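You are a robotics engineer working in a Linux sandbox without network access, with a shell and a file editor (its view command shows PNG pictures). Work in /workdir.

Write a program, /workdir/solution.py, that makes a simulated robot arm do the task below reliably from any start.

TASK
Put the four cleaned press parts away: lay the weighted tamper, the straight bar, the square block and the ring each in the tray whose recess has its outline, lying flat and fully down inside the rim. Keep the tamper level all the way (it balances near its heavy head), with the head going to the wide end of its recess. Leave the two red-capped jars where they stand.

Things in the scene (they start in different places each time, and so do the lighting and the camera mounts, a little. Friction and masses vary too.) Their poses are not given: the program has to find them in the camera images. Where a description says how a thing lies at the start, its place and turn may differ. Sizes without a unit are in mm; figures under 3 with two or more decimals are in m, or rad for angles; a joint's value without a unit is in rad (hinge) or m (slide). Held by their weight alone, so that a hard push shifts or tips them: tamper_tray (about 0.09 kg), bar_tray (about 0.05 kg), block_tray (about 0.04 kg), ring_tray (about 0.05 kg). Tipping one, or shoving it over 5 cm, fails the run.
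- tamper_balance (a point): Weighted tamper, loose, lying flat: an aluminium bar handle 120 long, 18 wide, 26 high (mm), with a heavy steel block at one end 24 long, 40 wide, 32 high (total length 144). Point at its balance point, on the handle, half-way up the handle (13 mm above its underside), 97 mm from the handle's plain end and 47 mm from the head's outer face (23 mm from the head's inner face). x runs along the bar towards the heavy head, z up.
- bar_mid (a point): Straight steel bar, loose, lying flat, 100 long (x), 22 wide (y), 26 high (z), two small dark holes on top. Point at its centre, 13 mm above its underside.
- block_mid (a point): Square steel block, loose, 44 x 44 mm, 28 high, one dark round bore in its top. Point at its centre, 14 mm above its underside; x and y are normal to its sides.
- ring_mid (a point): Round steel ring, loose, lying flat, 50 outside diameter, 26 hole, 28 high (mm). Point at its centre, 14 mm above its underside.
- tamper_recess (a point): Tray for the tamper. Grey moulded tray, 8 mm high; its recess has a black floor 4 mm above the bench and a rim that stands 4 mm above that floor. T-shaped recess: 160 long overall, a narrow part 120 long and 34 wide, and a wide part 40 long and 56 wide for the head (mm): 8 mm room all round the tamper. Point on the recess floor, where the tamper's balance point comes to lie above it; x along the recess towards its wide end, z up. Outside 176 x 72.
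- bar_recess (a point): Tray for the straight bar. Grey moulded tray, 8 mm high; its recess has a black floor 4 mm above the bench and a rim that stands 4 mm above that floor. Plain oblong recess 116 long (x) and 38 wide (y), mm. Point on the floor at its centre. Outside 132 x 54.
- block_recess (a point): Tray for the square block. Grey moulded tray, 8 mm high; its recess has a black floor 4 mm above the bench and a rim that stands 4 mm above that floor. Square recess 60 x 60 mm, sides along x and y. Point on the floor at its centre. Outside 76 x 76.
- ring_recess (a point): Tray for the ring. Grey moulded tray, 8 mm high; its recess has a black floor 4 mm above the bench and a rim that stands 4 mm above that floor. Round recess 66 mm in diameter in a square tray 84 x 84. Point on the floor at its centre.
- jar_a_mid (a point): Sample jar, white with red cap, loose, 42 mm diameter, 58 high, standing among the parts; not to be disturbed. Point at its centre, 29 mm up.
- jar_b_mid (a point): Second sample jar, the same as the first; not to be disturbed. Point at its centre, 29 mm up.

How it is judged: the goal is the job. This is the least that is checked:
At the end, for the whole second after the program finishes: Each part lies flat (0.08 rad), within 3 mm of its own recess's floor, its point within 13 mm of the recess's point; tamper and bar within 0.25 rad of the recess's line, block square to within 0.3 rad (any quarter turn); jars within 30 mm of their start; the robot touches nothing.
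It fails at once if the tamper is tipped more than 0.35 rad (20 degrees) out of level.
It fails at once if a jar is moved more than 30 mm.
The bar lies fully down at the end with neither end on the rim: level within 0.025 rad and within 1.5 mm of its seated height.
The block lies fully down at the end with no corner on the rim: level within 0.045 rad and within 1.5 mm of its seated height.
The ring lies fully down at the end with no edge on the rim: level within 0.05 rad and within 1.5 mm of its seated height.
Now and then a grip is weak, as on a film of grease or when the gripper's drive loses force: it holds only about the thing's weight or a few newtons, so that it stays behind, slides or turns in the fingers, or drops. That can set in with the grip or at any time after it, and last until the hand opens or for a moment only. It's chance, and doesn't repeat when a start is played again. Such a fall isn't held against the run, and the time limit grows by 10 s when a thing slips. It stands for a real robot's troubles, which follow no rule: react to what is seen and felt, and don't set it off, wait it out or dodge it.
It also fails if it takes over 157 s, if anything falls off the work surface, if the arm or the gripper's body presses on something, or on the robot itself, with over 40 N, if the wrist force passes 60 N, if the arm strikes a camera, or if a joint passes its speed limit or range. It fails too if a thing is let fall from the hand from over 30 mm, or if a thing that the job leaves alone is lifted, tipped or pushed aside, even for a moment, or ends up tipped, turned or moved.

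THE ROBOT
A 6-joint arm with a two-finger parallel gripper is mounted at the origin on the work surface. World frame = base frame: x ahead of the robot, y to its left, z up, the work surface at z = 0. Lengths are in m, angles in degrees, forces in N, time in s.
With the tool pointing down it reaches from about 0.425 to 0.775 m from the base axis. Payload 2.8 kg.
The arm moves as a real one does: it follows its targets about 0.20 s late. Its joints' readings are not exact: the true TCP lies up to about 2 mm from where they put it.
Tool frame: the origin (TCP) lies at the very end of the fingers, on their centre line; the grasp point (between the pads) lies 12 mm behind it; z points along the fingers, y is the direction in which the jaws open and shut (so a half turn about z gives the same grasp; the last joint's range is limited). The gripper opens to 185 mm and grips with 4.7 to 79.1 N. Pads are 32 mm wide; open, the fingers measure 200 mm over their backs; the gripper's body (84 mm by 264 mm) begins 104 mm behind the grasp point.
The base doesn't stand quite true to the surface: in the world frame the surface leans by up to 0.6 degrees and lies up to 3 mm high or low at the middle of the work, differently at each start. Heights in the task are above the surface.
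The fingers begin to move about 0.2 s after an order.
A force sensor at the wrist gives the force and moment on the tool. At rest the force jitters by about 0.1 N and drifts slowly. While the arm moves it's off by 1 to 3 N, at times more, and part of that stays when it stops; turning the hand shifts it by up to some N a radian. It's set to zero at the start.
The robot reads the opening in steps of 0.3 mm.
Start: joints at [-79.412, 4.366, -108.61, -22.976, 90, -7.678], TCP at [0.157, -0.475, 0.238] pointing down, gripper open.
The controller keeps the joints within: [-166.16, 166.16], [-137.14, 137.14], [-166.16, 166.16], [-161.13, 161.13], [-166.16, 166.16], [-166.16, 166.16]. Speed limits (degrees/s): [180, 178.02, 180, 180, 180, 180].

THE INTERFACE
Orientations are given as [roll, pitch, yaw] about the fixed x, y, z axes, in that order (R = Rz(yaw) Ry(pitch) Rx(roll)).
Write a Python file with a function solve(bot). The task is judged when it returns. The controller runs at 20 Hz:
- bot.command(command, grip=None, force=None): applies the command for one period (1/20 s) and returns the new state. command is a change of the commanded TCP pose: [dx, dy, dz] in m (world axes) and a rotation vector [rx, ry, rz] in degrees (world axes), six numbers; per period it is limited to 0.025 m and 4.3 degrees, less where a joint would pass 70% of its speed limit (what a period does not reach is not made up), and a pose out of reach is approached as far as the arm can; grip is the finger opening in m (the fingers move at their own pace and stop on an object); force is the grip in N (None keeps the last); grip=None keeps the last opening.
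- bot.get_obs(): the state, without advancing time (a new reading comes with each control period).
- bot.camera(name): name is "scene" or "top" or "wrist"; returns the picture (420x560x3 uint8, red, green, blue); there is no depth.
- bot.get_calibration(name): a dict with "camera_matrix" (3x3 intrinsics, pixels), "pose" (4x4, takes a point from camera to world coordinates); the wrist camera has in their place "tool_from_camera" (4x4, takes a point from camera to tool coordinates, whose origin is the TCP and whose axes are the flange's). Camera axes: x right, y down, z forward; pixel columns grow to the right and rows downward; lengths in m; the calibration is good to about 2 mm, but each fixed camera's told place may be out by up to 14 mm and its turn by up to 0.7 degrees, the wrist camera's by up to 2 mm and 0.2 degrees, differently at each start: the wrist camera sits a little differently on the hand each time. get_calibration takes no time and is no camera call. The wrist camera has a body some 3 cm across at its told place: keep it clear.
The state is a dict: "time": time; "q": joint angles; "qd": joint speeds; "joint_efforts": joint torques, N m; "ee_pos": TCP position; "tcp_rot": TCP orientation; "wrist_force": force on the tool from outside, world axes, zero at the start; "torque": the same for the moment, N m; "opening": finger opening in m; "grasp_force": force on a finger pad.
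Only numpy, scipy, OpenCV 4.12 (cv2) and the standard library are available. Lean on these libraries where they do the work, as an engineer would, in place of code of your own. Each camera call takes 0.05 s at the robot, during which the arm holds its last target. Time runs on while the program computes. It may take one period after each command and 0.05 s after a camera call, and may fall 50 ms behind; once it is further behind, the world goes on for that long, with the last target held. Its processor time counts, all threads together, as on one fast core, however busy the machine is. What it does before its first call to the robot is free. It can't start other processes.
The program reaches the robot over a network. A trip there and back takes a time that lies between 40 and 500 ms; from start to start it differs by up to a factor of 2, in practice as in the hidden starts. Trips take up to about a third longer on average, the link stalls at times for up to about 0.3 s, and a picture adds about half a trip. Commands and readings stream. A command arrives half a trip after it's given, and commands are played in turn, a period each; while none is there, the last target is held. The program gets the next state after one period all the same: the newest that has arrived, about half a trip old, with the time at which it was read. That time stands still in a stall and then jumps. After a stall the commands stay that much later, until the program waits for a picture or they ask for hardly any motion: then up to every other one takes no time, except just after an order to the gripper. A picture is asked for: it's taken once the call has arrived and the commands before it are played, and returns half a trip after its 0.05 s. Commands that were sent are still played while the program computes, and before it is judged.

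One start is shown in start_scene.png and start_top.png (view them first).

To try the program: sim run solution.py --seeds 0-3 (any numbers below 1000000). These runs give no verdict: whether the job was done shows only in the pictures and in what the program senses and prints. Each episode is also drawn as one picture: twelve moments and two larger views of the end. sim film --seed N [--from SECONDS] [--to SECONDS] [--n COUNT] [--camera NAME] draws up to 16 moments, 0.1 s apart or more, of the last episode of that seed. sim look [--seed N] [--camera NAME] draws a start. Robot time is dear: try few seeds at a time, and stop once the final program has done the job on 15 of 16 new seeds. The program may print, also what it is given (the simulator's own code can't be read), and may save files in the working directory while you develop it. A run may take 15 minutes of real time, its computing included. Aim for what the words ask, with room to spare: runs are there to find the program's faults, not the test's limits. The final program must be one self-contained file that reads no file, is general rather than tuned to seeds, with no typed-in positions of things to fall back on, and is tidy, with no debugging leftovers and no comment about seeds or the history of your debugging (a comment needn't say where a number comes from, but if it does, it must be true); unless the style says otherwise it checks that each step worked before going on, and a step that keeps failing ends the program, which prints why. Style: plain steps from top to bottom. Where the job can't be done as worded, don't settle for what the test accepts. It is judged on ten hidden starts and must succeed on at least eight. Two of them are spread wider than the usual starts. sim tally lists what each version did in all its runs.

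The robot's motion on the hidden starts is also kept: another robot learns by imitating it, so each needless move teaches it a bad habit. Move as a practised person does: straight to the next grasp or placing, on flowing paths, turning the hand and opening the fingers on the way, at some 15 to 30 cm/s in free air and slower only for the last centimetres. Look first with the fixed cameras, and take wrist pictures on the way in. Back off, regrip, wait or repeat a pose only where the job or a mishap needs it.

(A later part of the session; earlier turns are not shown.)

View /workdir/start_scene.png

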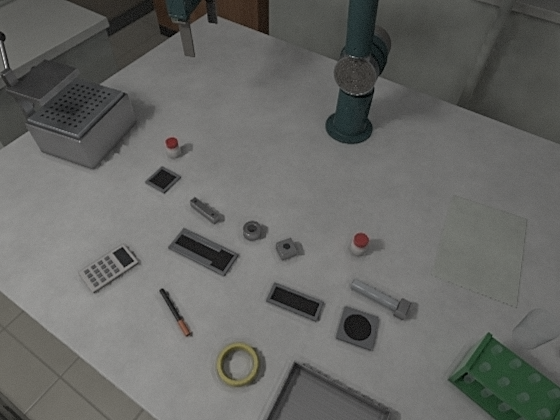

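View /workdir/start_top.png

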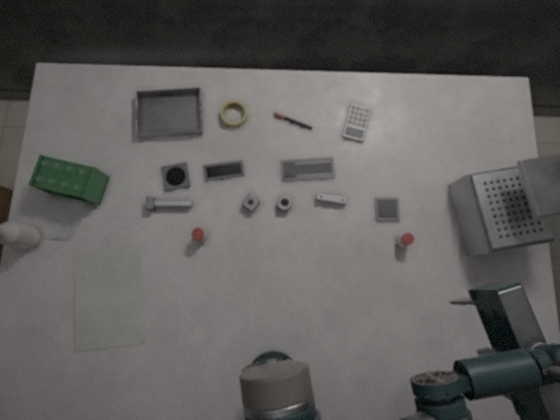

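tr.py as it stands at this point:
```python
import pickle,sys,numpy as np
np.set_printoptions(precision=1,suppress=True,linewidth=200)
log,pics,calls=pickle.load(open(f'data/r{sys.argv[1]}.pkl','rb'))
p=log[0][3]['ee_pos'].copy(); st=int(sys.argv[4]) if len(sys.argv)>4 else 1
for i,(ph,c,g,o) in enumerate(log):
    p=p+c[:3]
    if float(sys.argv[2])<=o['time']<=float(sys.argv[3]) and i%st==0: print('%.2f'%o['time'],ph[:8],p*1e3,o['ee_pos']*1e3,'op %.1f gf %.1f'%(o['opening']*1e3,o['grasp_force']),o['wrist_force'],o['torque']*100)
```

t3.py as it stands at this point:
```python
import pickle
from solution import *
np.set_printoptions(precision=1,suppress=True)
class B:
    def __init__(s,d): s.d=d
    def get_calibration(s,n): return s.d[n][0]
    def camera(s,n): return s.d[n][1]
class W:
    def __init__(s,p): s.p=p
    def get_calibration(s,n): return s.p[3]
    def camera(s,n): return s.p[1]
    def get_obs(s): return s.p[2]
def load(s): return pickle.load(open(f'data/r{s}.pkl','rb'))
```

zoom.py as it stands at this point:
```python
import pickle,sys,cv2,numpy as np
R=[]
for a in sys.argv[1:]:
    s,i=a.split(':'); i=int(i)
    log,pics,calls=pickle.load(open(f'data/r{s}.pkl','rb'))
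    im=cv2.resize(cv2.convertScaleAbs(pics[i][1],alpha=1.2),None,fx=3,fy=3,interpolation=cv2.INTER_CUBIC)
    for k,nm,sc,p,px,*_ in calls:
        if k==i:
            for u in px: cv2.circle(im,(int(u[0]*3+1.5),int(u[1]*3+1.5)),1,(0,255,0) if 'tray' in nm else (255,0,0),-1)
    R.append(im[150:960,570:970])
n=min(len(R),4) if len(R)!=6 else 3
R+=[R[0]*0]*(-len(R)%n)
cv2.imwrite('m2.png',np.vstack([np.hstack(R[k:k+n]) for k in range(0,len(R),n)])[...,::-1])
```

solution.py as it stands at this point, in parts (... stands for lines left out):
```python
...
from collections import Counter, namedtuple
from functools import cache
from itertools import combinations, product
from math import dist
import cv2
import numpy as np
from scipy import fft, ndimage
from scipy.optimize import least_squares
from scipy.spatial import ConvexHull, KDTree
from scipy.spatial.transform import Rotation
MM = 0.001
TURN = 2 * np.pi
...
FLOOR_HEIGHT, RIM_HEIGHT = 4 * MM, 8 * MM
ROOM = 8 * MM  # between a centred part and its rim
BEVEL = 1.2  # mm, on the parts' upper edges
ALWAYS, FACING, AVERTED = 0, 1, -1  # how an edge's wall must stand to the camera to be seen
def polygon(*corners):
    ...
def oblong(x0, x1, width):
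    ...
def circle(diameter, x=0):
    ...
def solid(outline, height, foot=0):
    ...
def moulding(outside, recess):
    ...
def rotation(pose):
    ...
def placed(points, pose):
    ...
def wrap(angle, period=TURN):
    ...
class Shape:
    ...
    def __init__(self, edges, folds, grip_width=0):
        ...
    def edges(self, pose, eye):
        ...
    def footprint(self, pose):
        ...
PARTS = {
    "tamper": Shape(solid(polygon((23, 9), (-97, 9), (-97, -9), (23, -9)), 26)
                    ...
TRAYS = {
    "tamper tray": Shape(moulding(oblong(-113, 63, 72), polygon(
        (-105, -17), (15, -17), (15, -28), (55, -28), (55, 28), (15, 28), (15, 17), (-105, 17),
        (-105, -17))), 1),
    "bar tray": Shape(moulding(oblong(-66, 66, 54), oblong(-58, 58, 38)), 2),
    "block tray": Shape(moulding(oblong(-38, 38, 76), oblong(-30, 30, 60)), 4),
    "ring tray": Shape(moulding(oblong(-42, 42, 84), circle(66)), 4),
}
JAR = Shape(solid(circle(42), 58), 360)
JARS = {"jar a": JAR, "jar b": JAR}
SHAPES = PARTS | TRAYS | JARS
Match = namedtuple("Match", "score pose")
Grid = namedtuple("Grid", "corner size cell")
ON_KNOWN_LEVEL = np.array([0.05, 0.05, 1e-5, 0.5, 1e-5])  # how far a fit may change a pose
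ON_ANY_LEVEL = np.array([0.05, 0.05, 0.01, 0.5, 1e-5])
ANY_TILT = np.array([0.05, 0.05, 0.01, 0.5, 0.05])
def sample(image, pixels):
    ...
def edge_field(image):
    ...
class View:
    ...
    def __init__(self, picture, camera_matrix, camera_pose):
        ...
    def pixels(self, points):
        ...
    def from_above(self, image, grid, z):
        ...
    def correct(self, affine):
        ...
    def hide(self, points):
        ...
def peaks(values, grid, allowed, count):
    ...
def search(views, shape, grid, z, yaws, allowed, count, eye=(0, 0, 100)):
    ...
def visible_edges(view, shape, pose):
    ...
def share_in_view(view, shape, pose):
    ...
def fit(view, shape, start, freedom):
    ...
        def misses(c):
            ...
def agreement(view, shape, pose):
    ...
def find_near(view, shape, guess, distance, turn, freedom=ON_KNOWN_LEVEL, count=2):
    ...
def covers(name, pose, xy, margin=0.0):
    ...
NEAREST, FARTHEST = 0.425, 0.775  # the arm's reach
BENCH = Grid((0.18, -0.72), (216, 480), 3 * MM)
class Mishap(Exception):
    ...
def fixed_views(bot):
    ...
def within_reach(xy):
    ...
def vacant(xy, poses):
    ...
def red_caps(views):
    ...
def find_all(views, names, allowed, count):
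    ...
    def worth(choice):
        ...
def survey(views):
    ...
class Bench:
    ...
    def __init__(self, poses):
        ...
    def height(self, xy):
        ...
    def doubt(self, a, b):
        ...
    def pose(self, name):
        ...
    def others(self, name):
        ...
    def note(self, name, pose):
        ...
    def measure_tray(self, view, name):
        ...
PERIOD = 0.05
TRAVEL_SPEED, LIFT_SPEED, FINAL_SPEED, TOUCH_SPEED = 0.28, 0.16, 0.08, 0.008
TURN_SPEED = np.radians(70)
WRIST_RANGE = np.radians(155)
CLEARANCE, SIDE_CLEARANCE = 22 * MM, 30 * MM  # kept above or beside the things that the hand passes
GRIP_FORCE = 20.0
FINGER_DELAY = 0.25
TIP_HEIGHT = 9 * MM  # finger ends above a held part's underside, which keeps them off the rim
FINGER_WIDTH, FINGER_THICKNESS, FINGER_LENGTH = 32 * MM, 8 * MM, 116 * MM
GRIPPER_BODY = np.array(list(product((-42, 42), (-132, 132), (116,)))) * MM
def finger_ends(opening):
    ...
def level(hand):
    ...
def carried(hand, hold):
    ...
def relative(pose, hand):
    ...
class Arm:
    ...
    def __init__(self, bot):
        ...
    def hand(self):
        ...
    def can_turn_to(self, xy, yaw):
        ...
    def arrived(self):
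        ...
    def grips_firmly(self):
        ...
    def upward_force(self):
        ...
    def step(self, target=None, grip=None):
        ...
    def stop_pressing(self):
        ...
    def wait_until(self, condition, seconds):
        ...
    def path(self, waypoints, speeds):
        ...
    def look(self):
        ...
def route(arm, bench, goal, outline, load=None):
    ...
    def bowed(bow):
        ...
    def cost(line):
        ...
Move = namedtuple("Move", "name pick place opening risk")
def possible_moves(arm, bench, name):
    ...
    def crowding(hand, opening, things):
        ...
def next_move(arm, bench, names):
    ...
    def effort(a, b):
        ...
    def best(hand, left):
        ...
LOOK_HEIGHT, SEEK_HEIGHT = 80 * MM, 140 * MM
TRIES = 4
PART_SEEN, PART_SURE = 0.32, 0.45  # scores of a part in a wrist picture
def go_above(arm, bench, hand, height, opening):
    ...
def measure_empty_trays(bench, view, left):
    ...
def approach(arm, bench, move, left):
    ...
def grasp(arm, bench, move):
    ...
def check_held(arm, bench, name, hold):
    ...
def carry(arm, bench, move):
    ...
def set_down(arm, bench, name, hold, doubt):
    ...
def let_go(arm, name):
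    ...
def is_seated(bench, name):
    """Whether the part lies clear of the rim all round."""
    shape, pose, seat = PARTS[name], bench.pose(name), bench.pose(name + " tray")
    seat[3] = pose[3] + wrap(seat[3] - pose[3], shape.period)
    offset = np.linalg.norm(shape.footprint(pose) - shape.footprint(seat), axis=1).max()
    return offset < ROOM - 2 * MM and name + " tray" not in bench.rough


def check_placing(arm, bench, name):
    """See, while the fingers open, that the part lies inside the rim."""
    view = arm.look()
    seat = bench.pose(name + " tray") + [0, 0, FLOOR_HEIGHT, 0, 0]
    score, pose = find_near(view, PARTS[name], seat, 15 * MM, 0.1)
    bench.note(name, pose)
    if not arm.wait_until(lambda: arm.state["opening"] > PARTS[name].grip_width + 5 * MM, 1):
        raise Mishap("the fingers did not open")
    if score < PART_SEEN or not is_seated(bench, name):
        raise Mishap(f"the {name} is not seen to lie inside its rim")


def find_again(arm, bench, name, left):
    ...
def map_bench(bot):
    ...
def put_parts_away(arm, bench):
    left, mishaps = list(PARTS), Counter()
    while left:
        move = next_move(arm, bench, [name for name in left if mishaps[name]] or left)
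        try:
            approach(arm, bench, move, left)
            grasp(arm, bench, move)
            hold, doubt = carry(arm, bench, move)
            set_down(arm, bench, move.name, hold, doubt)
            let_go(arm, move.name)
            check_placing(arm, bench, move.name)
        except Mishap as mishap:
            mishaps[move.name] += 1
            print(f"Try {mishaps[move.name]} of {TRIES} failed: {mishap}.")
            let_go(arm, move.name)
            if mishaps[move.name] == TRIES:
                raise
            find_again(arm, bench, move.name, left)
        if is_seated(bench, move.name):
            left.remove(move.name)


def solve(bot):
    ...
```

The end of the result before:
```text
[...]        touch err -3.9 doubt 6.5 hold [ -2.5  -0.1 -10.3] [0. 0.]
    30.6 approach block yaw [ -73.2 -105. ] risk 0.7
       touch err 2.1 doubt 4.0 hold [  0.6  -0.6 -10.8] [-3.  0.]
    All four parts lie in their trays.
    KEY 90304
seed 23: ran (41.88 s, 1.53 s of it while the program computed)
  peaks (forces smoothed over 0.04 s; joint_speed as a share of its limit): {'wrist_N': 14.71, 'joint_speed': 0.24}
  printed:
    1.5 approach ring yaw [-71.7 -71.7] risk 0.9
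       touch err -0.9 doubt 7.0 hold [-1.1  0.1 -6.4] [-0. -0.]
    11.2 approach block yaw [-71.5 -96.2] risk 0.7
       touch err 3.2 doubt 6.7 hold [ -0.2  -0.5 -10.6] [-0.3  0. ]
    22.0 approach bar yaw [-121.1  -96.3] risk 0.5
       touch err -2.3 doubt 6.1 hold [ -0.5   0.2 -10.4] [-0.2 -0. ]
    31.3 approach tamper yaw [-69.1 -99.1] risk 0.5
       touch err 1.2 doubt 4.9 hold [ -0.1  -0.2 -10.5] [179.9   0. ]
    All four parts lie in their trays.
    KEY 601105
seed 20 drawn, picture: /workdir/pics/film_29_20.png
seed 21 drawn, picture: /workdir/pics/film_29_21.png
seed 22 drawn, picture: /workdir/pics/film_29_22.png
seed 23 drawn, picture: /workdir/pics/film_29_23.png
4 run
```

```bash
cd /workdir; python3 tr.py 21 12.6 15 1; cat > ends.py <<'E'
import sys,glob,cv2,os,numpy as np
R=[]
for s in sys.argv[1:]:
    f=max(glob.glob(f'pics/film_*_{s}.png'),key=os.path.getmtime); im=cv2.imread(f)
    import pickle
    log,pics,calls=pickle.load(open(f'data/r{s}.pkl','rb'))
    last={p[4]:p[1] for p in pics if p[4].startswith('check')}
    row=[cv2.convertScaleAbs(last.get('check_placing '+n,np.zeros((420,560,3),np.uint8))[65:325,170:345,::-1],alpha=1.3) for n in('tamper','bar','block','ring')]
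    row.append(cv2.resize(im[775:985,730:1080],(300,260)))
    r=np.hstack(row); cv2.putText(r,s,(3,16),0,.6,(0,0,255),2); R.append(r)
R+=[R[0]*0]*(len(R)%2)
cv2.imwrite('m.png',np.vstack([np.hstack(R[k:k+2]) for k in range(0,len(R),2)]))
E
python3 ends.py 20 21 22 23
cat > paths.py <<'E'
from t3 import *
import sys
R=[]
for s in sys.argv[1:]:
    log,pics,_=load(s); c=pics[0][3]
    P=c['camera_matrix']@np.linalg.inv(c['pose'])[:3]; res=.0015
    im=cv2.warpPerspective(pics[0][1],P@np.array([[0,-res,.82],[-res,0,.65],[0,0,.01],[0,0,1]]),(900,470),flags=cv2.INTER_CUBIC|cv2.WARP_INVERSE_MAP)
    g=np.full((130,900,3),255,np.uint8)
    for i,(ph,_,_,o) in enumerate(log):
        p=o['ee_pos']; cv2.circle(im,(int((.65-p[1])/res),int((.82-p[0])/res)),2,(255,255,0) if 'carry' in ph else (0,128,255),-1)
        cv2.circle(g,(int(o['time']*20),int(128-p[2]*1000)),1,(0,0,255),-1)
        q=log[max(i-2,0)][3]
        if o['time']>q['time']: cv2.circle(g,(int(o['time']*20),int(128-300*np.linalg.norm(p-q['ee_pos'])/(o['time']-q['time']))),1,(255,0,0),-1)
    R.append(np.vstack([im,g]))
cv2.imwrite('m2.png',np.vstack([np.hstack(R[k:k+2]) for k in range(0,len(R),2)])[...,::-1])
E
python3 paths.py 20 21 22 23
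```

View /workdir/m.png

View /workdir/m2.png

```text
12.61 grasp ta [ 462.  -113.5   21.7] [ 462.9 -112.2   52.4] op 42.1 gf 0.0 [-0.1 -0.3 -0.2] [0.8 0.2 0.4]
12.66 grasp ta [ 462.  -113.5   18.5] [ 462.9 -112.2   47.8] op 42.1 gf 0.0 [-0.2 -0.2 -0. ] [ 0.8  0.3 -0.5]
12.71 grasp ta [ 462.  -113.5   16. ] [ 462.9 -112.2   43.4] op 42.1 gf 0.0 [ 0.2  0.3 -0.3] [1.6 0.5 0.3]
12.76 grasp ta [ 462.  -113.5   14.3] [ 463.  -112.3   39.3] op 42.1 gf 0.0 [0.2 0.1 0.2] [ 1.1  1.2 -1.4]
12.80 grasp ta [ 462.  -113.5   13.3] [ 463.  -112.2   35.9] op 42.1 gf 0.0 [ 0.1  0.5 -0.1] [ 0.9  0.7 -0.4]
12.85 grasp ta [ 462.  -113.5   12.9] [ 463.  -112.3   31.9] op 42.1 gf 0.0 [0.6 0.1 0.5] [ 0.9  0.1 -0. ]
12.92 grasp ta [ 462.  -113.5   12.8] [ 462.9 -112.2   26.8] op 42.1 gf 0.0 [ 0.5 -0.1 -0.3] [ 1.3 -0.  -1.3]
12.96 grasp ta [ 462.  -113.5   12.8] [ 462.8 -112.2   23.9] op 42.1 gf 0.0 [-0.1  0.1  0.3] [ 0.3 -0.7 -0.5]
13.01 grasp ta [ 462.  -113.5   12.8] [ 462.6 -112.1   20.9] op 42.1 gf 0.0 [-0.   0.1 -0.2] [ 1.9 -0.7 -0.7]
13.05 grasp ta [ 462.  -113.5   12.8] [ 462.5 -112.1   18.9] op 42.1 gf 0.0 [-0.   0.  -0.4] [ 3.3 -0.8 -0. ]
13.11 grasp ta [ 462.  -113.5   12.8] [ 462.4 -112.3   16.7] op 42.1 gf 0.0 [0.  0.2 0. ] [ 1.8 -0.2 -0.7]
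13.16 grasp ta [ 462.  -113.5   12.8] [ 462.3 -112.6   15.5] op 42.1 gf 0.0 [ 0.1 -0.1 -0.1] [ 0.8 -0.6 -0.5]
13.21 grasp ta [ 462.  -113.5   12.8] [ 462.3 -112.9   14.8] op 39.9 gf 0.0 [ 0.1 -0.2  0.1] [ 0.5 -0.5 -1.1]
13.27 grasp ta [ 462.  -113.5   12.8] [ 462.4 -113.3   14.5] op 31.8 gf 0.0 [-0.3 -0.   0. ] [ 1.1 -1.7  0.3]
13.32 grasp ta [ 462.  -113.5   12.8] [ 462.4 -113.5   14.3] op 23.1 gf 0.0 [ 0.1 -0.1 -0.1] [ 0.4 -1.1 -0.4]
13.37 grasp ta [ 462.  -113.5   12.8] [ 462.4 -113.7   14.2] op 17.8 gf 20.0 [-0.2  0.9  0.7] [16.   1.3 -1.5]
13.39 carry ta [ 462.  -113.5   12.9] [ 462.4 -113.8   14.2] op 17.8 gf 20.0 [-0.2  0.9  1.7] [21.3 13.9 -0.5]
13.47 carry ta [ 462.  -113.5   13.6] [ 462.5 -113.9   14.2] op 17.8 gf 20.0 [-0.4  1.2  3.1] [28.5 24.4 -1.2]
13.47 carry ta [ 462.  -113.5   15.4] [ 462.6 -113.9   14.2] op 17.8 gf 20.0 [-0.6  1.1  3.1] [28.4 25.6 -2.7]
13.53 carry ta [ 462.  -113.5   18.6] [ 462.6 -114.    14.2] op 17.8 gf 20.0 [-0.6  1.3  4.1] [33.1 30.3 -2.9]
13.58 carry ta [ 462.  -113.4   23.6] [ 462.5 -114.    14.1] op 17.8 gf 20.0 [0.7 0.4 2.7] [10.4 -4.7 -0.7]
13.62 carry ta [ 462.2 -113.1   30.5] [ 462.5 -114.1   14.1] op 17.8 gf 20.0 [1.3 0.4 2.7] [ 11.1 -17.2  -0.3]
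13.72 carry ta [ 462.6 -112.5   39.3] [ 462.5 -114.1   14.1] op 17.8 gf 20.0 [1.1 0.8 2.7] [ 18.5 -16.8  -2.1]
13.77 carry ta [ 463.3 -111.3   49.6] [ 462.4 -114.1   14.1] op 17.8 gf 20.0 [ 1.5 -0.5  0.7] [ -9.2 -21.7  -1. ]
13.81 carry ta [ 464.6 -109.2   60.5] [ 461.6 -113.7   14.1] op 17.8 gf 20.0 [ 0.8 -0.1 -2.1] [ -5.4 -11.3  -0.3]
13.84 carry ta [ 466.7 -105.7   70.8] [ 460.5 -113.3   14.5] op 17.8 gf 20.0 [-0.1  0.3 -3.9] [ 0.8 -2.6 -1.5]
13.88 carry ta [ 470.  -100.3   79.6] [ 459.3 -112.8   16.2] op 17.8 gf 20.0 [ 0.5 -0.1 -3.6] [-0.4 -3.6 -1.2]
13.96 carry ta [474.4 -93.   86.1] [ 457.4 -112.    22.2] op 17.8 gf 20.0 [ 0.1  0.3 -3.8] [0.6 1.3 0. ]
14.02 carry ta [480.  -83.8  90.1] [ 457.2 -111.9   29.9] op 12.2 gf 0.0 [ 0.5 -0.5 -0.8] [-11.6   4.9  -0.4]
14.04 let_go t [480.  -83.8  90.1] [ 457.5 -112.    34. ] op 7.2 gf 0.0 [ 0.1  0.1 -1.9] [-2.8  1.7 -0.5]
14.09 let_go t [480.  -83.8  90.1] [ 458.9 -111.6   43.1] op 2.5 gf 0.0 [-0.1 -0.9 -0.3] [-7.6  2.9 -0.1]
14.15 let_go t [480.  -83.8  90.1] [ 461.4 -109.6   54.4] op 0.6 gf 0.0 [ 0.3 -1.5  0.8] [-7.8  3.9  0.3]
14.19 let_go t [480.  -83.8  90.1] [ 463.8 -107.    62.3] op 0.3 gf 0.0 [ 1.  -1.4  0.5] [-9.9  4.3  0.3]
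14.27 let_go t [480.  -83.8  90.1] [ 469.6 -100.1   74.7] op 0.3 gf 0.0 [0.1 0.5 2.1] [ 3.8 -2.8 -1.1]
14.31 let_go t [480.  -83.8  90.1] [472.6 -96.3  79.8] op 0.3 gf 0.0 [0.  0.7 2.1] [ 7.8 -7.2 -1.3]
14.36 find_aga [479.9 -84.   90.3] [474.9 -92.7  83.8] op 0.3 gf 0.0 [0.9 0.6 0.9] [ 7.7 -6.2  0.2]
14.41 find_aga [479.5 -84.5  91.3] [476.  -90.2  85.9] op 2.5 gf 0.0 [0.1 0.4 0.4] [ 5.9 -2.1  0.5]
14.44 find_aga [478.4 -85.8  93.9] [476.5 -88.8  86.6] op 6.9 gf 0.0 [ 0.3  0.  -0.1] [ 4.3 -0.5 -0.5]
14.51 find_aga [476.4 -88.2  98.5] [477.  -87.   87.4] op 17.8 gf 0.0 [0.4 0.5 0.2] [ 2.5 -1.  -1.2]
14.56 find_aga [473.4 -91.8 105.4] [477.5 -86.2  87.9] op 26.2 gf 0.0 [0.2 0.1 0.2] [ 2.7 -1.6  0.3]
14.62 find_aga [469.8 -96.3 113.9] [477.9 -85.6  88.5] op 30.3 gf 0.0 [ 0.2  0.1 -0.3] [ 2.7 -1.7 -1.1]
14.67 find_aga [ 465.9 -101.   122.9] [478.1 -85.4  89.2] op 31.5 gf 0.0 [ 0.1 -0.1 -0.4] [ 3.6 -1.7  0.9]
14.69 find_aga [ 462.5 -105.2  131. ] [477.9 -85.4  89.7] op 32.4 gf 0.0 [ 0.1 -0.2 -0.3] [-4.3 -0.6 -0.7]
14.77 find_aga [ 459.9 -108.4  137.1] [477.  -85.3  92.4] op 42.1 gf 0.0 [ 0.3  0.5 -0.9] [ 6.1 -4.  -1.8]
14.80 find_aga [ 458.2 -110.4  140.9] [476.1 -85.8  94.6] op 47.7 gf 0.0 [ 0.2  0.7 -1. ] [ 8.4 -3.4 -0. ]
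14.87 find_aga [ 457.4 -111.4  142.9] [473.5 -88.6 101.1] op 59.9 gf 0.0 [ 0.3  1.1 -0.5] [ 6.  -3.3 -1.7]
14.92 find_aga [ 457.1 -111.8  143.6] [471.1 -91.8 107.8] op 65.2 gf 0.0 [-0.1  0.4 -0.3] [ 3.  -1.6 -0.6]
14.97 find_aga [ 457.  -111.8  143.7] [468.6 -95.5 115.3] op 67.1 gf 0.0 [0.6 0.2 0.1] [ 1.2  0.3 -1.7]
```

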